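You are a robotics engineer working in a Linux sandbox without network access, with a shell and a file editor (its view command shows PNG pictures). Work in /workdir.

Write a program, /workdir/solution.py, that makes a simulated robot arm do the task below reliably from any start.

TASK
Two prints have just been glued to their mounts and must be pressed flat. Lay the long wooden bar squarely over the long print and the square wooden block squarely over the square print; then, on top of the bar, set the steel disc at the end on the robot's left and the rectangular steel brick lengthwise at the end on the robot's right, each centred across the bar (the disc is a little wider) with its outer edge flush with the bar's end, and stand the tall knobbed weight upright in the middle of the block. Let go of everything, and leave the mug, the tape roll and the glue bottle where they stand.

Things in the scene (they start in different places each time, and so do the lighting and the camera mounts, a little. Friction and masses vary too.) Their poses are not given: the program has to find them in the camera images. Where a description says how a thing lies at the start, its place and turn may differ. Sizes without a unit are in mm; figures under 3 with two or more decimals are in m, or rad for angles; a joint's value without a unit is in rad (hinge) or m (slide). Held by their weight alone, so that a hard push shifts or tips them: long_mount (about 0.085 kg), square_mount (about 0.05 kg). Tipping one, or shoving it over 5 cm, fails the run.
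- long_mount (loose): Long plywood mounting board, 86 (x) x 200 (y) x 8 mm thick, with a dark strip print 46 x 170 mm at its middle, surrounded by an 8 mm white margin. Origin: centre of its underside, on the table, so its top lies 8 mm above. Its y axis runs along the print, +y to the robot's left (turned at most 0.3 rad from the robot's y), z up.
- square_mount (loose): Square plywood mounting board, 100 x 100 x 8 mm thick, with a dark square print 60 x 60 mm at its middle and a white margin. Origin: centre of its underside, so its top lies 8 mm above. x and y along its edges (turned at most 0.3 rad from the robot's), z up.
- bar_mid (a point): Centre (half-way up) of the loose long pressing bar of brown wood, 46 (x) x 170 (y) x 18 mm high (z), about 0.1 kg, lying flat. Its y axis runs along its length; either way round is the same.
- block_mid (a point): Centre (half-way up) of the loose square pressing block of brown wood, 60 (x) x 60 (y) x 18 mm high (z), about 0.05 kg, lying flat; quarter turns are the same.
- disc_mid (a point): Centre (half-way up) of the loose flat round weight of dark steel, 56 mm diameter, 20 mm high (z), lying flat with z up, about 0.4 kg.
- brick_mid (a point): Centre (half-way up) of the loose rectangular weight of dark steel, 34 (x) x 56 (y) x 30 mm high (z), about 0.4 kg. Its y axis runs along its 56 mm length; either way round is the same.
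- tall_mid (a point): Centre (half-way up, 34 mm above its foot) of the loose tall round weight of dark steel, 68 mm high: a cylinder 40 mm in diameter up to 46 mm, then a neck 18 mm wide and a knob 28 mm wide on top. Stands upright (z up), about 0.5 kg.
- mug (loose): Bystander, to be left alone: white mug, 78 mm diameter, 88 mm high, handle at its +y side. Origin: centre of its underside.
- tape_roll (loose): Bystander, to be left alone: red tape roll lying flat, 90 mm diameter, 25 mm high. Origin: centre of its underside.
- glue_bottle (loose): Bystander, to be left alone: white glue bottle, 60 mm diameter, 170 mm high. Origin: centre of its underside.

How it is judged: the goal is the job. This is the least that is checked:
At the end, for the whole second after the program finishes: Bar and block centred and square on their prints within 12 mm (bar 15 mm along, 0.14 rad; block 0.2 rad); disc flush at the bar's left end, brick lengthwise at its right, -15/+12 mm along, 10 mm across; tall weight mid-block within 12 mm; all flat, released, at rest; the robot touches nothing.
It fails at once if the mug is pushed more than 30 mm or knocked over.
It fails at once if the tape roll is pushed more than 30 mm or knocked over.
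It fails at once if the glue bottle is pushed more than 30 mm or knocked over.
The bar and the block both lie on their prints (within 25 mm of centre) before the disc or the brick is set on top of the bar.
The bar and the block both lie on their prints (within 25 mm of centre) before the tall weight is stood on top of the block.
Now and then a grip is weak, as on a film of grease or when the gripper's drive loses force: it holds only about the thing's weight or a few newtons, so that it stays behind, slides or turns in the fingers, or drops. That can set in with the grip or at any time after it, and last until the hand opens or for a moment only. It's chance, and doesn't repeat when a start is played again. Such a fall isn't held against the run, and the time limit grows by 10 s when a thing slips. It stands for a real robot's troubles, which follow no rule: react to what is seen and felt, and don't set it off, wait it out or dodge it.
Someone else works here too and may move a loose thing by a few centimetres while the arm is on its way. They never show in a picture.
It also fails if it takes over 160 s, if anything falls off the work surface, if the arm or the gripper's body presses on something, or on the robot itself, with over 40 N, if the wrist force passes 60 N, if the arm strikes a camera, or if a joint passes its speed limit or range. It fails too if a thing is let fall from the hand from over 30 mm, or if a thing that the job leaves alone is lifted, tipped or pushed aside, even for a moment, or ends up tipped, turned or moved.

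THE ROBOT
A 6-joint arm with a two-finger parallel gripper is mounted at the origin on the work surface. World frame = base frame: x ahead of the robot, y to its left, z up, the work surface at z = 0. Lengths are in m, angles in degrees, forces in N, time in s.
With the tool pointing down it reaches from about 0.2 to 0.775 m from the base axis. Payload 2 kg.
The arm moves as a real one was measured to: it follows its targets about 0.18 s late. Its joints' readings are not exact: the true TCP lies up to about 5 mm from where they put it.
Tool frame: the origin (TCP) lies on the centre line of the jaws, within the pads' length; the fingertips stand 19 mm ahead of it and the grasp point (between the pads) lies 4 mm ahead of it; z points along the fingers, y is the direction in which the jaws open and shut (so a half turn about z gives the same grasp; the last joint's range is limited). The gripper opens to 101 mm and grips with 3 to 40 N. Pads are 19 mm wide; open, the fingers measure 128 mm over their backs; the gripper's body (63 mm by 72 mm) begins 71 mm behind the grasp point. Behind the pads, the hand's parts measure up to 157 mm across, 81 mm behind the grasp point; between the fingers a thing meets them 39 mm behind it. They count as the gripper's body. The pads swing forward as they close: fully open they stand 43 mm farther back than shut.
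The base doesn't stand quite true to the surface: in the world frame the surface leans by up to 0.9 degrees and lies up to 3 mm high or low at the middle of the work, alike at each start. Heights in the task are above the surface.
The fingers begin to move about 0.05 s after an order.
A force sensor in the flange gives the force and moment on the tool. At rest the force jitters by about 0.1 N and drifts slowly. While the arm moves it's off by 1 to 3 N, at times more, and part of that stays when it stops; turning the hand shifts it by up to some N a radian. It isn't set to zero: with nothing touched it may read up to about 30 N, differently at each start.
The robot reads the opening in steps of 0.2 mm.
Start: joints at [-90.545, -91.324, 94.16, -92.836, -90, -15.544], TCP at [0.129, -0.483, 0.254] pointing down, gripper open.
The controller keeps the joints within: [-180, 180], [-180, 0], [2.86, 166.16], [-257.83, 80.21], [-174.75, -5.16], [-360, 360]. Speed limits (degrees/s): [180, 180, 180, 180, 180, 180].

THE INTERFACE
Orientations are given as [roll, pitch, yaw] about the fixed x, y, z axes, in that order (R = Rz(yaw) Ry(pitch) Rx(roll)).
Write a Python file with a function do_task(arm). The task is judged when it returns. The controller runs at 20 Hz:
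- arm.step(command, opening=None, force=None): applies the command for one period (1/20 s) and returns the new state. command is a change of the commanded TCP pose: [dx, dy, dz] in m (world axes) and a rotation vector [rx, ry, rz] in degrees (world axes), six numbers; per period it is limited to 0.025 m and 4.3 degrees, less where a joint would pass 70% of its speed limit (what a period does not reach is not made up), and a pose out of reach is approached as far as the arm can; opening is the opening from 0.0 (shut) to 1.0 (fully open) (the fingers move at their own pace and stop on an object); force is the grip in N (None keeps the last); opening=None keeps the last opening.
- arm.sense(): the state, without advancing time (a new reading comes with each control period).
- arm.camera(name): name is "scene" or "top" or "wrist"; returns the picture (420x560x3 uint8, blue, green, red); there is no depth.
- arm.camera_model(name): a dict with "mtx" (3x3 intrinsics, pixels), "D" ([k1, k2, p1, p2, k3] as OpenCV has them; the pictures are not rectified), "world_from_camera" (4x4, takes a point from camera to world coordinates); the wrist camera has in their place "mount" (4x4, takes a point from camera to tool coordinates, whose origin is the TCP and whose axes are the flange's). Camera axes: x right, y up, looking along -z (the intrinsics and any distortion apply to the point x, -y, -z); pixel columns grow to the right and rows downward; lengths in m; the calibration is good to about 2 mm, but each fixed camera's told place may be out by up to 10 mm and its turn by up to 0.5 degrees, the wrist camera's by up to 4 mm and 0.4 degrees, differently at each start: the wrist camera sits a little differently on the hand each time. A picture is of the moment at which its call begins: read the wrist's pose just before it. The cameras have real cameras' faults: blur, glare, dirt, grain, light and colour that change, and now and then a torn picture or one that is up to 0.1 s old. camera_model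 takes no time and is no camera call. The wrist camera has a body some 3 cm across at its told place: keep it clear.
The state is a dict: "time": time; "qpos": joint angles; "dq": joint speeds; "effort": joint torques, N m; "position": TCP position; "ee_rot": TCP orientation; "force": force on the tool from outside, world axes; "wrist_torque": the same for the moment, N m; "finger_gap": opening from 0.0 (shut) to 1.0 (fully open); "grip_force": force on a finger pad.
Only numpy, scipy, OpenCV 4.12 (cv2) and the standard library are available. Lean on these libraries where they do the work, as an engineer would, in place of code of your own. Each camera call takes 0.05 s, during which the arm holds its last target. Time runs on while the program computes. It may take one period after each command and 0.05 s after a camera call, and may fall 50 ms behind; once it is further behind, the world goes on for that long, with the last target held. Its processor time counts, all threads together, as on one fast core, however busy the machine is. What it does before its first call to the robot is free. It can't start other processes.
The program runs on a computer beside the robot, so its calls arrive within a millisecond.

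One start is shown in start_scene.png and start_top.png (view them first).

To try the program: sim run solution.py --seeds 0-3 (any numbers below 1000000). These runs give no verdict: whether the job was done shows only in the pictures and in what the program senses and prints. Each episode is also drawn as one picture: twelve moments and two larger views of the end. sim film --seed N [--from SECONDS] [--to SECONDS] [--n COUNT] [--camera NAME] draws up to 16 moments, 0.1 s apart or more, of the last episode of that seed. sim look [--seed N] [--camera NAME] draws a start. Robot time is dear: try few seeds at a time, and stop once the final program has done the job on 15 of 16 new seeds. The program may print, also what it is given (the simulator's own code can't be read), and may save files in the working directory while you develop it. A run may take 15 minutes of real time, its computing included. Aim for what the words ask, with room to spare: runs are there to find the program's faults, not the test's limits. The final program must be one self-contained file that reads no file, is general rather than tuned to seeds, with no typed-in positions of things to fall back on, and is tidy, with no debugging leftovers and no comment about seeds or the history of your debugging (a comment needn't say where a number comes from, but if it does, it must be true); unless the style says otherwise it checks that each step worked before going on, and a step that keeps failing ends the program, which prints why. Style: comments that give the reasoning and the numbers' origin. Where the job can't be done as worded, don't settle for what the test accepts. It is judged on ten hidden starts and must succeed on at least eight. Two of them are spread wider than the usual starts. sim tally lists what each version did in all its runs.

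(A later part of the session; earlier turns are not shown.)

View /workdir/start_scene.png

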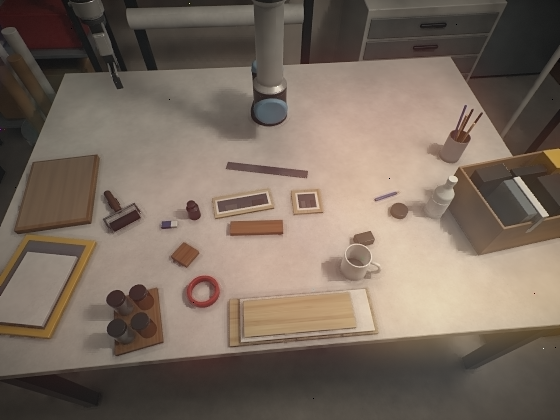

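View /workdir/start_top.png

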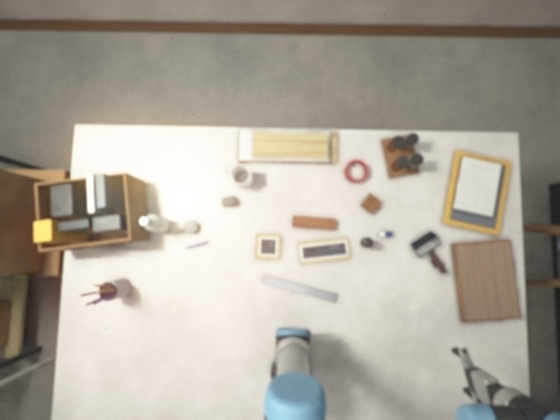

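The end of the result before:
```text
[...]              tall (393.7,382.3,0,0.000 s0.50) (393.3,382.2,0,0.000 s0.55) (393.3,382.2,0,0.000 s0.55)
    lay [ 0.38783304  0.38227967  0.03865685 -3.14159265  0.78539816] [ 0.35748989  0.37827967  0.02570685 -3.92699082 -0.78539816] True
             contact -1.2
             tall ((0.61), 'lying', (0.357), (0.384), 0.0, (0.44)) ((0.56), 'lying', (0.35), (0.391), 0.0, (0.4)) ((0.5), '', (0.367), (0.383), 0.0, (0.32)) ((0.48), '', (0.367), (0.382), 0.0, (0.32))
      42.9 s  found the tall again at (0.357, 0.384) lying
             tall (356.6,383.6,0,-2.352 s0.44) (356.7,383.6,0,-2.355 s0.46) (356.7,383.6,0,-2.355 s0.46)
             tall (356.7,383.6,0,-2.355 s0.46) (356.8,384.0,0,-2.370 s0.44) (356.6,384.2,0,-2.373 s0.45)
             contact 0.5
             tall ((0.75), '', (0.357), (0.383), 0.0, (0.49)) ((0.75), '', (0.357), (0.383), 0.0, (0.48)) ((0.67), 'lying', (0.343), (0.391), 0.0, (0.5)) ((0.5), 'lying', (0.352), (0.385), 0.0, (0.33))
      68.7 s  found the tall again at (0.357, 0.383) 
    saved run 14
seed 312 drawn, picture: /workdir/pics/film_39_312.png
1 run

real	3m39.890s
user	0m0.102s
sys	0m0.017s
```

```bash
cd /workdir && grep -n -i -E "LOG\(|DEBUG|seed [0-9]|open\(|pickle" solution.py; python3 -m pyflakes solution.py 2>&1 | head; wc -l solution.py; python3 - <<'EOF'
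import ast,re
s=open('solution.py').read(); t=ast.parse(s)
for n in ast.walk(t):
    if isinstance(n,(ast.FunctionDef,ast.ClassDef)) and len(re.findall(r'\b'+n.name+r'\b',s))<2: print('unused',n.name)
for n in t.body:
    if isinstance(n,ast.Assign):
        for x in ast.walk(n.targets[0]):
            if isinstance(x,ast.Name) and len(re.findall(r'\b'+x.id+r'\b',s))<2: print('unused',x.id)
EOF
sed -n '/def observe/,/def relocate/p;/def find_again/,/---- the goal/p' solution.py; grep -n -A12 "def move(" solution.py; nproc; sim --help | head -30
```

```bash
cd /workdir && time sim run solution.py --seeds 400-403 2>&1 | cut -c1-260
```

```text
399:        return np.log(np.maximum(self.image, 0) + self.floor / 2)
1477 solution.py
unused do_task
    def observe(self, *names):
        """Fit the named things afresh, and any other nearby that is no longer where it was.

        Returns those of the names that could not be seen.
        """
        views = self.hand.look("scene", "wrist")
        unseen = [name for name in names if not self.relocate(name, views)]
        for thing in list(self.things.values()):
            if thing.name not in (*names, self.carried) and np.linalg.norm(thing.xy - self.hand.target[:2]) < .30:
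                score, sight = support(thing, views[:1], [views[0].mask_for(thing, self.things.values())])
                if sight[0] > 1 and score[0] < .5 * thing.score:
                    self.relocate(thing.name, views)
        return unseen

    def relocate(self, name, views):
    def find_again(self, name, doubt=.05):
        """Search for a piece that fell or is not where expected: on the table, on the stacks, or toppled.

        A toppled form has to match better than the upright one by `doubt`.
        """
        hand, lost = self.hand, replace(self.things.pop(name), form="")
        hand.move_to_height(.22)
        hand.move(np.r_[hand.target[:4], 0])
        hand.set_gap(FULL_GAP)
        hand.wait_for_fingers()
        views, others = hand.look("scene", "wrist"), list(self.things.values())
        if name in FALLEN_FORMS:
            # From the side, a weight lying towards the camera looks much like an upright one.
            # The top camera tells them apart once the arm has gone to the other half of the table.
            hand.move((.30, -math.copysign(.40, lost.y), .25, np.clip(hand.target[3], -2, 2), 0))
            views += hand.look("top")
        clear = [v for v in views if not v.murky]
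        for places in (around(lost, .130, .006), work_area(views[:1], .006)):
            levels = [(0., places)] + [(base.top, places[base.covers(places, .020)]) for base in others
                                       if base.name in SUPPORTS.values()]
            options = [t for z, spots in levels for form in FALLEN_FORMS.get(name, [""])
                       for t in search(replace(lost, z=z, form=form), spots, views, others, count=2)]
            # What stands where the survey saw clutter most likely is that clutter.
            merits = [(t.score + own_support(t, views, others) + solidity(t, clear, others)) / 2
                      - doubt * t.toppled - .25 * min(t.covers(self.clutter[:, :2]).sum() / 10, 1)
                      for t in options]
            best = options[np.argmax(merits)]
            if max(merits) > .33:  # true finds on a stack came to 0.35 and more, on the table to 0.5
                self.things[name] = best
                self.fallen.add(name)
                self.say(f"found the {name} again at ({best.x:.3f}, {best.y:.3f}) {best.form}")
                for other in others:  # it may have knocked its neighbours
                    if np.linalg.norm(other.xy - best.xy) < other.shape.radius + .060:
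                        self.relocate(other.name, views)
                return
        raise GiveUp(f"cannot find the {name} again")

    # ---- the goal
838:    def move(self, target, speed=.30):
839-        """A straight move with an eased start and stop, whose peak speed is 1.5 times the mean."""
840-        start, change = self.target, np.array(target, float) - self.target
841-        distance = np.linalg.norm(change[:3])
842-
843-        def path(steps):
844-            t = np.linspace(0, 1, steps + 1)[:, None]
845-            return start + change * t * t * (3 - 2 * t)
846-
847-        # The last joint also undoes the base's swing, and the controller cuts short a command that
848-        # asks over 126 degrees a second of either.  The hand may turn at 86 and go 0.5 m/s.
849-        x, y, _, yaw, _ = path(20).T
850-        swing = np.arctan2(y, x)
4
usage: sim [-h] {run,look,film,tally} ...

positional arguments:
  {run,look,film,tally}

options:
  -h, --help            show this help message and exit
```

```text
seed 400: ran (86.28 s, 5.08 s of it while the program computed)
  peaks (forces smoothed over 0.04 s; joint_speed as a share of its limit): {'wrist_N': 11.97, 'joint_speed': 0.58}
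  printed:
      11.4 s  found long_mount (0.393, -0.159), square_mount (0.459, 0.043), bar (0.577, -0.076), tape (0.726, -0.216), mug (0.703, 0.187), block (0.557, 0.246), disc (0.507, -0.365), brick (0.648, -0.308), tall (0.435, 0.274), bottle (0.534, 0.518)
      27.4 s  set the bar down, 0.2 mm from its goal
      39.9 s  set the block down, 0.4 mm from its goal
      53.3 s  set the disc down, 0.8 mm from its goal
      67.7 s  set the brick down, 0.5 mm from its goal
      81.5 s  set the tall down, 0.3 mm from its goal
      84.8 s  done; off by bar 0.9, block 0.7, disc 1.0, brick 0.8, tall 0.4 mm
seed 401: ran (119.66 s, 4.06 s of it while the program computed)
  peaks (forces smoothed over 0.04 s; joint_speed as a share of its limit): {'wrist_N': 8.61, 'joint_speed': 0.54}; upsets: ['bar was moved 19 mm at 13.7 s']
  printed:
      11.3 s  found long_mount (0.506, 0.201), square_mount (0.476, -0.196), bar (0.635, 0.158), tape (0.706, -0.262), mug (0.750, 0.273), block (0.351, 0.413), disc (0.491, 0.370), brick (0.625, -0.361), tall (0.438, -0.308), bottle (0.570, 0.509)
      14.8 s  the bar is 19 mm from where it was
      25.1 s  set the bar down, 0.8 mm from its goal
      39.0 s  set the block down, 0.9 mm from its goal
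      52.2 s  set the disc down, 0.4 mm from its goal
      59.8 s  the brick slipped out of the fingers
      65.7 s  found the brick again at (0.625, -0.361) 
      85.0 s  set the brick down, 1.5 mm from its goal
      91.6 s  the tall slipped out of the fingers
      97.1 s  found the tall again at (0.438, -0.307) 
     115.2 s  set the tall down, 1.3 mm from its goal
     118.1 s  done; off by bar 1.1, block 1.6, disc 0.3, brick 1.5, tall 0.8 mm
seed 402: ran (104.38 s, 4.23 s of it while the program computed)
  peaks (forces smoothed over 0.04 s; joint_speed as a share of its limit): {'wrist_N': 15.23, 'joint_speed': 0.56}; upsets: ['bar was moved 20 mm at 5.7 s']
  printed:
      11.1 s  something moved during the survey; looking again
      24.9 s  found long_mount (0.428, -0.239), square_mount (0.511, 0.139), bar (0.563, -0.037), tape (0.748, -0.278), mug (0.738, 0.216), block (0.599, -0.387), disc (0.477, 0.285), brick (0.322, 0.302), tall (0.489, -0.413), bottle (0.489, 0.494)
      39.9 s  set the bar down, 0.8 mm from its goal
      53.5 s  set the block down, 0.5 mm from its goal
      67.0 s  set the disc down, 0.3 mm from its goal
      83.5 s  set the brick down, 1.5 mm from its goal
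      99.0 s  set the tall down, 1.1 mm from its goal
     102.9 s  done; off by bar 1.0, block 1.0, disc 1.0, brick 1.7, tall 0.1 mm
seed 403: ran (94.5 s, 6.6 s of it while the program computed)
  peaks (forces smoothed over 0.04 s; joint_speed as a share of its limit): {'wrist_N': 11.83, 'joint_speed': 0.6}; upsets: ['bar was moved 28 mm at 17.5 s']
  printed:
      11.6 s  found long_mount (0.410, -0.116), square_mount (0.433, 0.095), bar (0.546, 0.042), tape (0.732, -0.280), mug (0.716, 0.230), block (0.469, -0.331), disc (0.582, -0.427), brick (0.494, 0.422), tall (0.557, 0.337), bottle (0.515, 0.518)
      18.8 s  the bar is 28 mm from where it was
      29.2 s  set the bar down, 0.5 mm from its goal
      42.7 s  set the block down, 0.0 mm from its goal
      58.5 s  set the disc down, 0.4 mm from its goal
      76.5 s  set the brick down, 2.1 mm from its goal
      90.6 s  set the tall down, 1.1 mm from its goal
      93.0 s  done; off by bar 1.0, block 1.0, disc 0.9, brick 2.5, tall 0.8 mm
seed 400 drawn, picture: /workdir/pics/film_43_400.png
seed 401 drawn, picture: /workdir/pics/film_43_401.png
seed 402 drawn, picture: /workdir/pics/film_43_402.png
seed 403 drawn, picture: /workdir/pics/film_43_403.png
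4 run

real	9m49.608s
user	0m0.079s
sys	0m0.033s
```

```bash
cd /workdir && cat > dev/ends.py <<'EOF'
import sys,glob,cv2,numpy as np
ims=[]
for s in sys.argv[1:]:
    f=max(glob.glob(f'pics/film_*_{s}.png'),key=lambda p:int(p.split('_')[1])); im=cv2.imread(f)
    w=im[675:,:600]; sc=cv2.resize(im[450+60:450+170,900+70:900+230],(600,450),interpolation=cv2.INTER_CUBIC)
    r=np.hstack([w,sc]); cv2.putText(r,s,(520,30),0,.8,(0,255,255),2); ims.append(cv2.resize(r,None,fx=.75,fy=.75,interpolation=cv2.INTER_AREA))
cv2.imwrite('pics/ends.png',np.vstack([np.hstack(ims[i:i+2]) for i in range(0,len(ims),2)]))
EOF
python3 dev/ends.py 400 401 402 403
```

View /workdir/pics/ends.png

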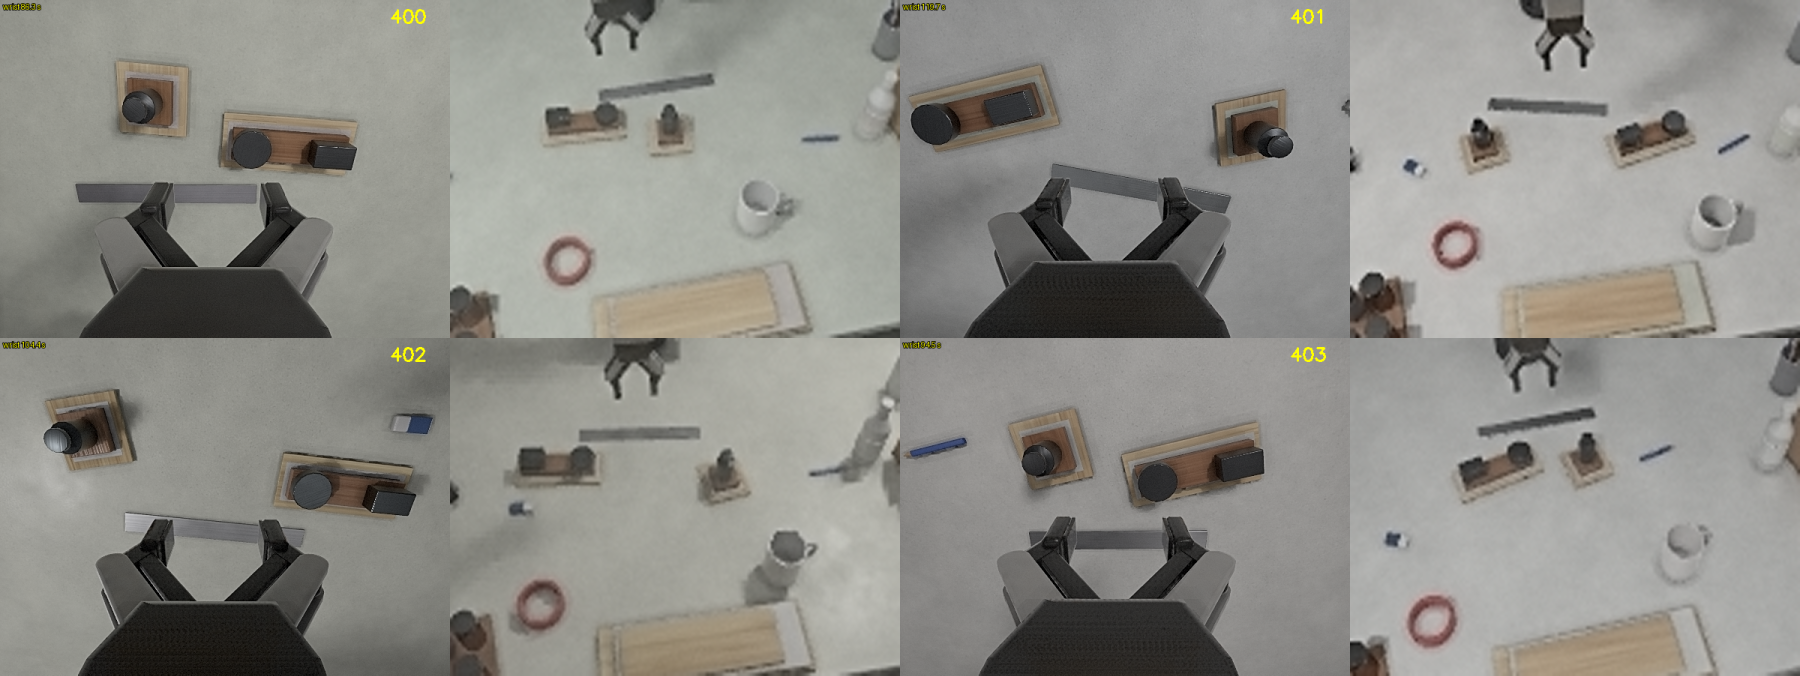

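```bash
cd /workdir && md5sum solution.py && sim run solution.py --seeds 404-407 2>&1 | cut -c1-260; python3 dev/ends.py 404 405 406 407
```

View /workdir/pics/ends.png

```text
fd488735c9c698e3594d3d082f274a59  solution.py
seed 404: ran (140.75 s, 6.85 s of it while the program computed)
  peaks (forces smoothed over 0.04 s; joint_speed as a share of its limit): {'wrist_N': 10.31, 'joint_speed': 0.59}; upsets: ['bar was moved 27 mm at 31.0 s']
  printed:
      11.7 s  something moved during the survey; looking again
      25.9 s  found long_mount (0.460, 0.064), square_mount (0.497, -0.212), bar (0.619, -0.056), tape (0.696, -0.277), mug (0.672, 0.142), block (0.644, 0.276), disc (0.560, -0.326), brick (0.511, 0.436), tall (0.532, -0.430), bottle (0.422, 0.480)
      32.2 s  the bar is 27 mm from where it was
      42.5 s  set the bar down, 0.4 mm from its goal
      57.8 s  set the block down, 0.4 mm from its goal
      71.2 s  set the disc down, 0.7 mm from its goal
      87.6 s  set the brick down, 1.1 mm from its goal
      94.1 s  the tall slipped out of the fingers
     100.1 s  found the tall again at (0.532, -0.430) 
     111.9 s  the tall slipped out of the fingers
     117.9 s  found the tall again at (0.532, -0.431) 
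     136.9 s  set the tall down, 0.8 mm from its goal
     139.2 s  done; off by bar 0.9, block 0.4, disc 0.7, brick 1.1, tall 1.2 mm
seed 405: ran (107.67 s, 7.62 s of it while the program computed)
  peaks (forces smoothed over 0.04 s; joint_speed as a share of its limit): {'wrist_N': 10.11, 'joint_speed': 0.56}
  printed:
      12.0 s  something moved during the survey; looking again
      26.6 s  found long_mount (0.579, -0.062), square_mount (0.551, 0.134), bar (0.685, 0.060), tape (0.735, -0.191), mug (0.749, 0.236), block (0.488, 0.370), disc (0.507, -0.436), brick (0.334, 0.325), tall (0.391, -0.393), bottle (0.542, 0.494)
      44.8 s  set the bar down, 0.2 mm from its goal
      57.6 s  set the block down, 0.3 mm from its goal
      72.5 s  set the disc down, 1.2 mm from its goal
      88.7 s  set the brick down, 0.9 mm from its goal
     104.0 s  set the tall down, 0.1 mm from its goal
     106.1 s  done; off by bar 0.2, block 0.7, disc 1.1, brick 1.2, tall 0.4 mm
seed 406: ran (91.22 s, 5.32 s of it while the program computed)
  peaks (forces smoothed over 0.04 s; joint_speed as a share of its limit): {'wrist_N': 19.61, 'joint_speed': 0.49}
  printed:
      11.5 s  found long_mount (0.391, 0.213), square_mount (0.570, -0.219), bar (0.550, 0.111), tape (0.743, -0.259), mug (0.740, 0.251), block (0.339, -0.327), disc (0.594, 0.319), brick (0.606, -0.384), tall (0.525, 0.381), bottle (0.538, 0.522)
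      27.6 s  set the bar down, 1.5 mm from its goal
      40.6 s  set the block down, 0.6 mm from its goal
      53.9 s  set the disc down, 0.9 mm from its goal
      71.5 s  set the brick down, 0.9 mm from its goal
      86.5 s  set the tall down, 0.6 mm from its goal
      89.7 s  done; off by bar 2.0, block 0.5, disc 0.9, brick 0.8, tall 0.5 mm
seed 407: ran (94.23 s, 5.43 s of it while the program computed)
  peaks (forces smoothed over 0.04 s; joint_speed as a share of its limit): {'wrist_N': 10.13, 'joint_speed': 0.53}
  printed:
      11.7 s  found long_mount (0.451, 0.177), square_mount (0.472, -0.074), bar (0.612, 0.072), tape (0.714, -0.182), mug (0.738, 0.229), block (0.345, 0.265), disc (0.380, -0.447), brick (0.599, -0.227), tall (0.525, 0.363), bottle (0.573, 0.488)
      28.7 s  set the bar down, 0.9 mm from its goal
      42.6 s  set the block down, 0.7 mm from its goal
      57.6 s  set the disc down, 0.3 mm from its goal
      72.5 s  set the brick down, 1.4 mm from its goal
      87.2 s  set the tall down, 0.4 mm from its goal
      92.7 s  done; off by bar 1.0, block 0.6, disc 0.0, brick 0.9, tall 0.5 mm
seed 404 drawn, picture: /workdir/pics/film_47_404.png
seed 405 drawn, picture: /workdir/pics/film_47_405.png
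seed 406 drawn, picture: /workdir/pics/film_47_406.png
seed 407 drawn, picture: /workdir/pics/film_47_407.png
4 run
```

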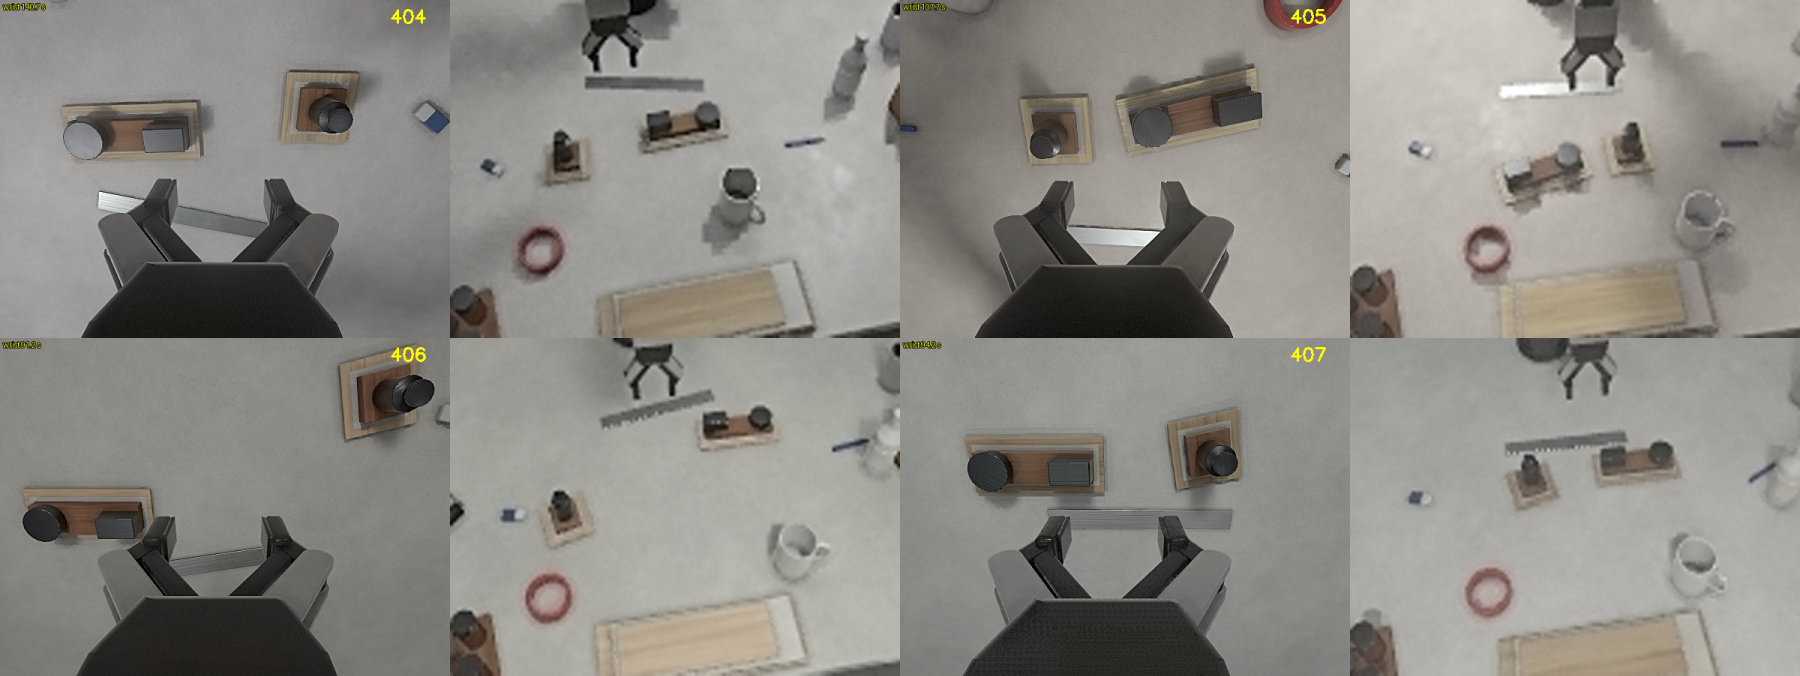

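```bash
cd /workdir && sim film --seed 404 --from 91.5 --to 94.6 --n 12 --camera wrist; sim run solution.py --seeds 408-411 2>&1 | cut -c1-260; python3 dev/ends.py 408 409 410 411
```

View /workdir/pics/ends.png

```text
picture: /workdir/pics/part_0_404.png
seed 408: ran (102.62 s, 5.57 s of it while the program computed)
  peaks (forces smoothed over 0.04 s; joint_speed as a share of its limit): {'wrist_N': 12.12, 'joint_speed': 0.55}; upsets: ['bar was moved 26 mm at 6.6 s']
  printed:
      11.8 s  something moved during the survey; looking again
      26.3 s  found long_mount (0.418, 0.132), square_mount (0.588, -0.142), bar (0.590, 0.026), tape (0.730, -0.248), mug (0.735, 0.249), block (0.302, 0.343), disc (0.622, 0.318), brick (0.481, -0.324), tall (0.420, -0.361), bottle (0.561, 0.487)
      42.4 s  set the bar down, 0.6 mm from its goal
      56.4 s  set the block down, 0.4 mm from its goal
      69.5 s  set the disc down, 0.1 mm from its goal
      84.9 s  set the brick down, 0.8 mm from its goal
      98.8 s  set the tall down, 0.5 mm from its goal
     101.2 s  done; off by bar 1.4, block 0.5, disc 0.8, brick 1.3, tall 0.8 mm
seed 409: ran (90.12 s, 7.12 s of it while the program computed)
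  peaks (forces smoothed over 0.04 s; joint_speed as a share of its limit): {'wrist_N': 8.34, 'joint_speed': 0.56}
  printed:
      11.7 s  found long_mount (0.434, 0.133), square_mount (0.466, -0.078), bar (0.656, 0.098), tape (0.740, -0.193), mug (0.745, 0.244), block (0.541, -0.251), disc (0.407, 0.451), brick (0.524, 0.285), tall (0.495, -0.364), bottle (0.525, 0.484)
      29.7 s  set the bar down, 0.8 mm from its goal
      41.9 s  set the block down, 0.3 mm from its goal
      55.4 s  set the disc down, 0.6 mm from its goal
      71.0 s  set the brick down, 0.4 mm from its goal
      85.0 s  set the tall down, 0.9 mm from its goal
      88.6 s  done; off by bar 1.1, block 0.8, disc 1.0, brick 0.8, tall 0.8 mm
seed 410: ran (86.64 s, 5.74 s of it while the program computed)
  peaks (forces smoothed over 0.04 s; joint_speed as a share of its limit): {'wrist_N': 8.53, 'joint_speed': 0.57}
  printed:
      11.4 s  found long_mount (0.598, 0.108), square_mount (0.575, -0.243), bar (0.698, 0.039), tape (0.796, -0.287), mug (0.743, 0.213), block (0.351, -0.363), disc (0.537, 0.321), brick (0.429, 0.380), tall (0.550, -0.342), bottle (0.515, 0.491)
      26.6 s  set the bar down, 0.4 mm from its goal
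      39.9 s  set the block down, 0.4 mm from its goal
      53.2 s  set the disc down, 0.4 mm from its goal
      68.4 s  set the brick down, 1.1 mm from its goal
      81.6 s  set the tall down, 0.7 mm from its goal
      85.1 s  done; off by bar 0.5, block 0.5, disc 0.4, brick 1.1, tall 0.7 mm
seed 411: ran (90.87 s, 6.83 s of it while the program computed)
  peaks (forces smoothed over 0.04 s; joint_speed as a share of its limit): {'wrist_N': 10.39, 'joint_speed': 0.58}; upsets: ['bar was moved 29 mm at 17.0 s']
  printed:
      11.5 s  found long_mount (0.514, -0.198), square_mount (0.527, 0.058), bar (0.677, -0.004), tape (0.728, -0.267), mug (0.623, 0.168), block (0.540, -0.409), disc (0.377, -0.353), brick (0.434, 0.399), tall (0.470, 0.232), bottle (0.529, 0.490)
      18.1 s  the bar is 30 mm from where it was
      28.7 s  set the bar down, 0.2 mm from its goal
      42.2 s  set the block down, 0.4 mm from its goal
      55.4 s  set the disc down, 0.2 mm from its goal
      73.0 s  set the brick down, 0.7 mm from its goal
      86.8 s  set the tall down, 0.4 mm from its goal
      89.1 s  done; off by bar 0.6, block 0.9, disc 0.6, brick 0.8, tall 0.5 mm
seed 408 drawn, picture: /workdir/pics/film_51_408.png
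seed 409 drawn, picture: /workdir/pics/film_51_409.png
seed 410 drawn, picture: /workdir/pics/film_51_410.png
seed 411 drawn, picture: /workdir/pics/film_51_411.png
4 run
```

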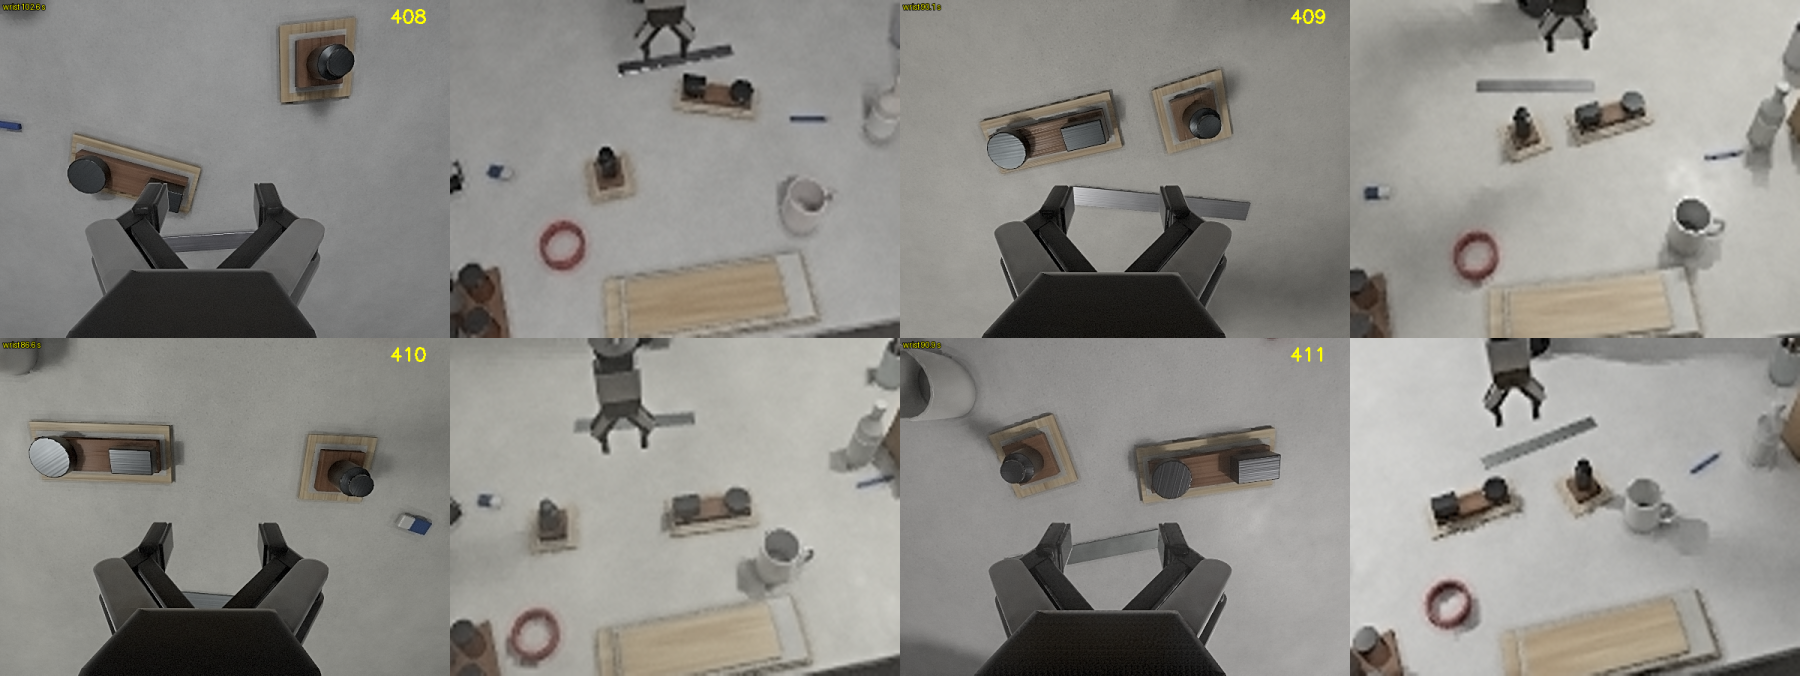

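View /workdir/pics/part_0_404.png

```bash
cd /workdir && sim run solution.py --seeds 412-415 2>&1 | cut -c1-260; python3 dev/ends.py 412 413 414 415; md5sum solution.py; sim tally | tail -40
```

View /workdir/pics/ends.png

```text
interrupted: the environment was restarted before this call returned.
```

```text
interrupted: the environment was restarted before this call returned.
```

```text
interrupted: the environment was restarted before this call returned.
```

Call bash:
```json
{"restart": true}
```

```bash
cd /workdir; md5sum solution.py; ls -lt pics | head -8; pgrep -af "sim run" ; timeout 30 sim tally | tail -40; for d in $(ls -td /tmp/bash_jobs.*/* | head -5); do grep -l "seed 41[2-5]" $d/stdout 2>/dev/null; done
```

```text
fd488735c9c698e3594d3d082f274a59  solution.py
total 101168
-rw-r--r-- 1 agent agent 1484517 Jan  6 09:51 ends.png
-rw-r--r-- 1 agent agent 1898664 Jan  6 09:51 film_51_411.png
-rw-r--r-- 1 agent agent 1848510 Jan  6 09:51 film_51_410.png
-rw-r--r-- 1 agent agent 1849648 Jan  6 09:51 film_51_409.png
-rw-r--r-- 1 agent agent 1790239 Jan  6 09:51 film_51_408.png
-rw-r--r-- 1 agent agent 1046536 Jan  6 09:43 part_0_404.png
-rw-r--r-- 1 agent agent 1757455 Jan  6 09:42 film_47_407.png
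versions 1-7: 14 runs
version 8, dev/try.py: 3 runs, on seeds 1,20,22; peak wrist force 12 N, highest fall 0 mm, largest shift of a thing to be left alone 0 mm
version 9, dev/try.py: 2 runs, on seeds 1,22; peak wrist force 14 N, highest fall 0 mm, largest shift of a thing to be left alone 0 mm
version 10, dev/try2.py: 1 runs, on seeds 23; peak wrist force 7 N, highest fall 0 mm, largest shift of a thing to be left alone 0 mm
version 11, solution.py: 4 runs, on seeds 100-103; peak wrist force 11 N, highest fall 0 mm, largest shift of a thing to be left alone 0 mm
version 12, dev/try3.py: 1 runs, on seeds 102; peak wrist force 1 N, highest fall 0 mm, largest shift of a thing to be left alone 0 mm
version 13, dev/try2.py: 1 runs, on seeds 12; peak wrist force 11 N, highest fall 0 mm, largest shift of a thing to be left alone 0 mm
version 14, solution.py: 6 runs, on seeds 200-205; peak wrist force 14 N, highest fall 0 mm, largest shift of a thing to be left alone 0 mm
version 15, dev/try.py: 1 runs, on seeds 203; peak wrist force 13 N, highest fall 0 mm, largest shift of a thing to be left alone 0 mm
version 16, dev/try.py: 4 runs, on seeds 312,317,334,364; peak wrist force 13 N, highest fall 0 mm, largest shift of a thing to be left alone 0 mm
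version 17, dev/try2.py: 1 runs, on seeds 312; peak wrist force 7 N, highest fall 0 mm, largest shift of a thing to be left alone 0 mm
version 18, dev/try2.py: 1 runs, on seeds 312; peak wrist force 7 N, highest fall 0 mm, largest shift of a thing to be left alone 0 mm
version 19, solution.py as it stands: 16 runs, on seeds 400-415; peak wrist force 20 N, highest fall 0 mm, largest shift of a thing to be left alone 0 mm
```

```bash
cd /workdir; timeout 40 sim film --seed 412 --from 80 --n 2 --camera wrist; echo rc $?
```

View /workdir/pics/part_0_404.png

```text
picture: /workdir/pics/part_1_412.png
rc 0
```

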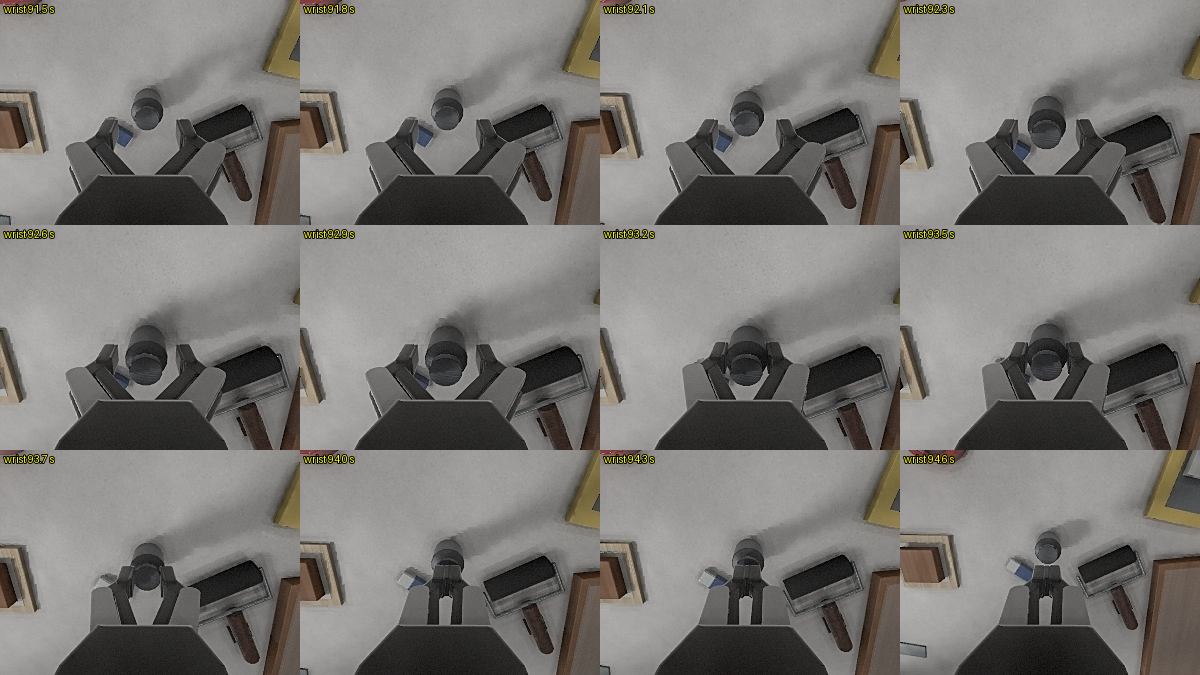

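```bash
cd /workdir && for s in 412 413 414 415; do timeout 30 sim film --seed $s --n 4 --camera wrist; timeout 30 sim film --seed $s --n 4 --camera scene; done 2>&1 | tee /tmp/f.txt; python3 - <<'EOF'
import cv2,numpy as np,re
fs=re.findall(r'/workdir/\S+png',open('/tmp/f.txt').read()); ims=[cv2.imread(f) for f in fs]; print([i.shape for i in ims])
cv2.imwrite('pics/ends.png',np.vstack([cv2.resize(i,(1200,i.shape[0]*1200//i.shape[1])) for i in ims]))
EOF
```

View /workdir/pics/ends.png

```text
picture: /workdir/pics/part_2_412.png
picture: /workdir/pics/part_3_412.png
picture: /workdir/pics/part_4_413.png
picture: /workdir/pics/part_5_413.png
picture: /workdir/pics/part_6_414.png
picture: /workdir/pics/part_7_414.png
picture: /workdir/pics/part_8_415.png
picture: /workdir/pics/part_9_415.png
[(900, 1200, 3), (900, 1200, 3), (900, 1200, 3), (900, 1200, 3), (900, 1200, 3), (900, 1200, 3), (900, 1200, 3), (900, 1200, 3)]
```

```text
read_image /workdir/pics/ends.png failed: ret.returncode=1, ret.stderr=b'convert: the picture is 1200x7200 pixels; each side may be at most 4096\n'
```

```bash
cd /workdir && python3 - <<'EOF'
import cv2,numpy as np,re
fs=re.findall(r'/workdir/\S+png',open('/tmp/f.txt').read()); ims=[cv2.imread(f)[450:,600:] for f in fs]
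cv2.imwrite('pics/ends.png',np.vstack([np.hstack(ims[i:i+2]) for i in range(0,8,2)]))
EOF
```

View /workdir/pics/ends.png

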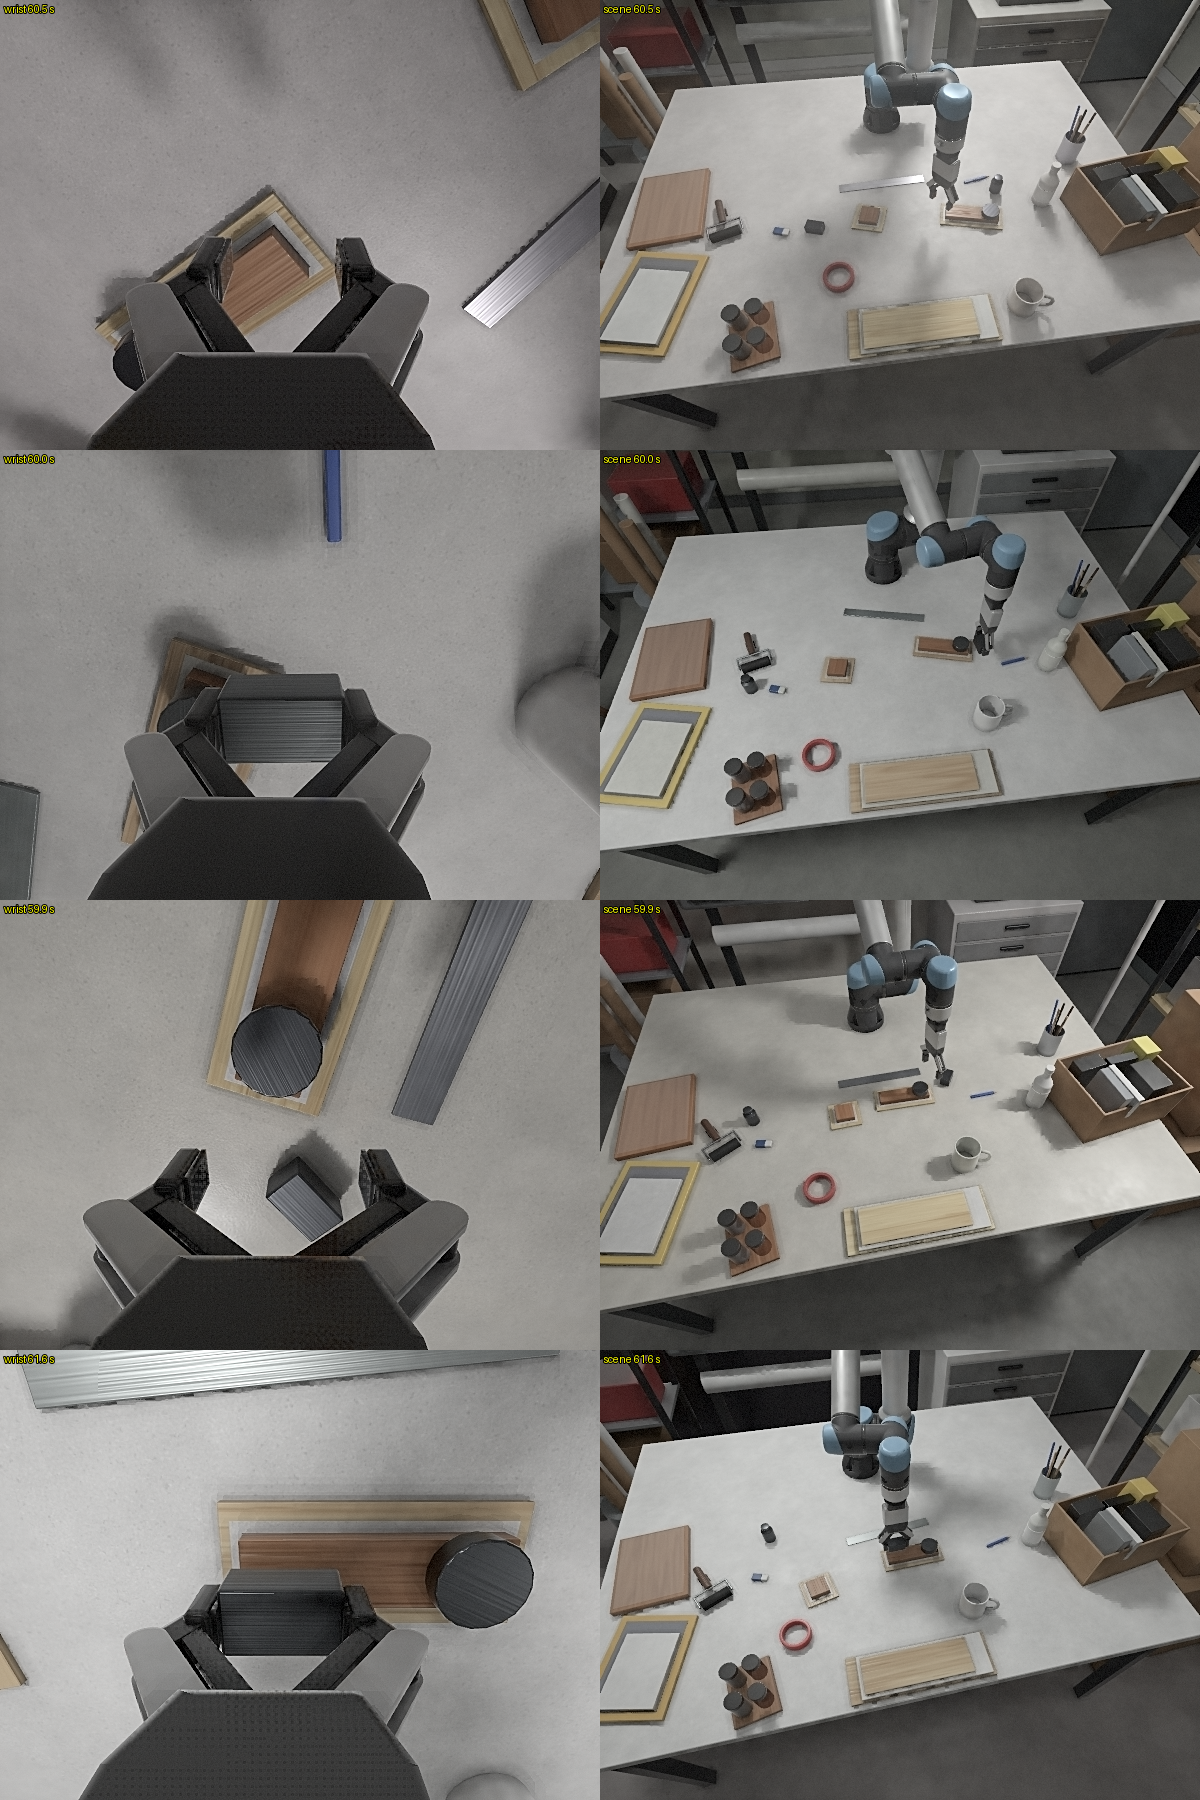

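```bash
cd /workdir; timeout 720 sim run solution.py --seeds 412-415 > /tmp/last.txt 2>&1; echo rc $?; cut -c1-200 /tmp/last.txt; rm -f pics/ends.png; python3 dev/ends.py 412 413 414 415; md5sum solution.py; timeout 10 sim tally | tail -1
```

View /workdir/pics/ends.png

```text
rc 0
seed 412: ran (95.12 s, 7.47 s of it while the program computed)
  peaks (forces smoothed over 0.04 s; joint_speed as a share of its limit): {'wrist_N': 8.19, 'joint_speed': 0.52}
  printed:
      11.6 s  found long_mount (0.528, 0.247), square_mount (0.492, -0.086), bar (0.714, 0.093), tape (0.703, -0.192), mug (0.845, 0.312), block (0.582, 0.415), disc (0.430, -0.397), brick (0.515, -0.
      30.4 s  set the bar down, 0.7 mm from its goal
      45.4 s  set the block down, 0.5 mm from its goal
      60.2 s  set the disc down, 0.7 mm from its goal
      76.2 s  set the brick down, 0.8 mm from its goal
      90.1 s  set the tall down, 0.8 mm from its goal
      93.6 s  done; off by bar 1.1, block 0.9, disc 0.1, brick 1.4, tall 0.7 mm
seed 413: ran (98.67 s, 5.37 s of it while the program computed)
  peaks (forces smoothed over 0.04 s; joint_speed as a share of its limit): {'wrist_N': 15.52, 'joint_speed': 0.53}; upsets: ['bar was moved 29 mm at 16.4 s']
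  printed:
      11.3 s  found long_mount (0.427, 0.167), square_mount (0.475, -0.195), bar (0.694, 0.058), tape (0.773, -0.253), mug (0.713, 0.246), block (0.618, -0.339), disc (0.614, 0.322), brick (0.510, 0.3
      17.7 s  the bar is 28 mm from where it was
      28.4 s  set the bar down, 0.7 mm from its goal
      35.3 s  the block slipped out of the fingers
      37.9 s  found the block again at (0.618, -0.338) 
      50.1 s  set the block down, 0.9 mm from its goal
      63.1 s  set the disc down, 0.7 mm from its goal
      77.3 s  set the brick down, 0.9 mm from its goal
      91.8 s  set the tall down, 0.6 mm from its goal
      97.1 s  done; off by bar 1.7, block 0.8, disc 0.7, brick 1.7, tall 1.0 mm
seed 414: ran (92.58 s, 5.33 s of it while the program computed)
  peaks (forces smoothed over 0.04 s; joint_speed as a share of its limit): {'wrist_N': 9.66, 'joint_speed': 0.59}
  printed:
      11.5 s  found long_mount (0.435, 0.076), square_mount (0.475, -0.134), bar (0.578, 0.023), tape (0.733, -0.231), mug (0.719, 0.209), block (0.590, -0.270), disc (0.574, 0.426), brick (0.380, 0.2
      27.4 s  set the bar down, 1.0 mm from its goal
      39.6 s  set the block down, 0.9 mm from its goal
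      57.4 s  set the disc down, 0.9 mm from its goal
      72.1 s  set the brick down, 2.7 mm from its goal
      86.0 s  set the tall down, 0.8 mm from its goal
      91.1 s  done; off by bar 1.6, block 1.2, disc 1.5, brick 3.8, tall 1.2 mm
seed 415: ran (88.17 s, 3.52 s of it while the program computed)
  peaks (forces smoothed over 0.04 s; joint_speed as a share of its limit): {'wrist_N': 9.18, 'joint_speed': 0.57}
  printed:
      11.7 s  found long_mount (0.491, 0.099), square_mount (0.561, -0.223), bar (0.705, -0.136), tape (0.706, -0.299), mug (0.725, 0.231), block (0.603, -0.385), disc (0.311, 0.358), brick (0.541, 0.
      26.8 s  set the bar down, 1.3 mm from its goal
      39.3 s  set the block down, 0.3 mm from its goal
      53.3 s  set the disc down, 0.9 mm from its goal
      67.4 s  set the brick down, 2.6 mm from its goal
      81.2 s  set the tall down, 0.4 mm from its goal
      86.7 s  done; off by bar 2.0, block 0.9, disc 1.4, brick 2.5, tall 0.7 mm
seed 412 drawn, picture: /workdir/pics/film_59_412.png
seed 413 drawn, picture: /workdir/pics/film_59_413.png
seed 414 drawn, picture: /workdir/pics/film_59_414.png
seed 415 drawn, picture: /workdir/pics/film_59_415.png
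4 run
fd488735c9c698e3594d3d082f274a59  solution.py
version 19, solution.py as it stands: 20 runs, on seeds 400-415; peak wrist force 20 N, highest fall 0 mm, largest shift of a thing to be left alone 0 mm
```

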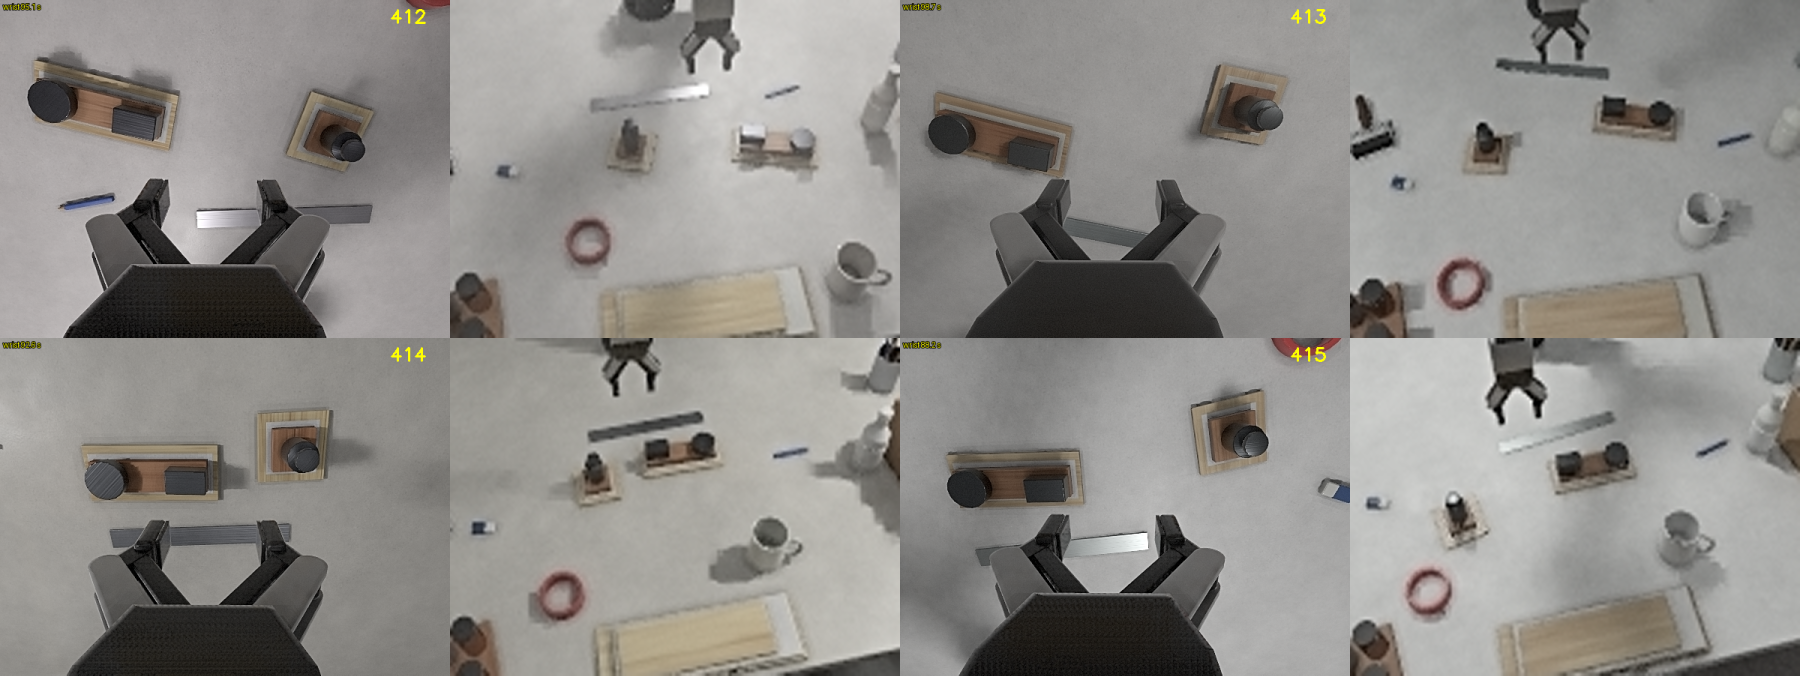

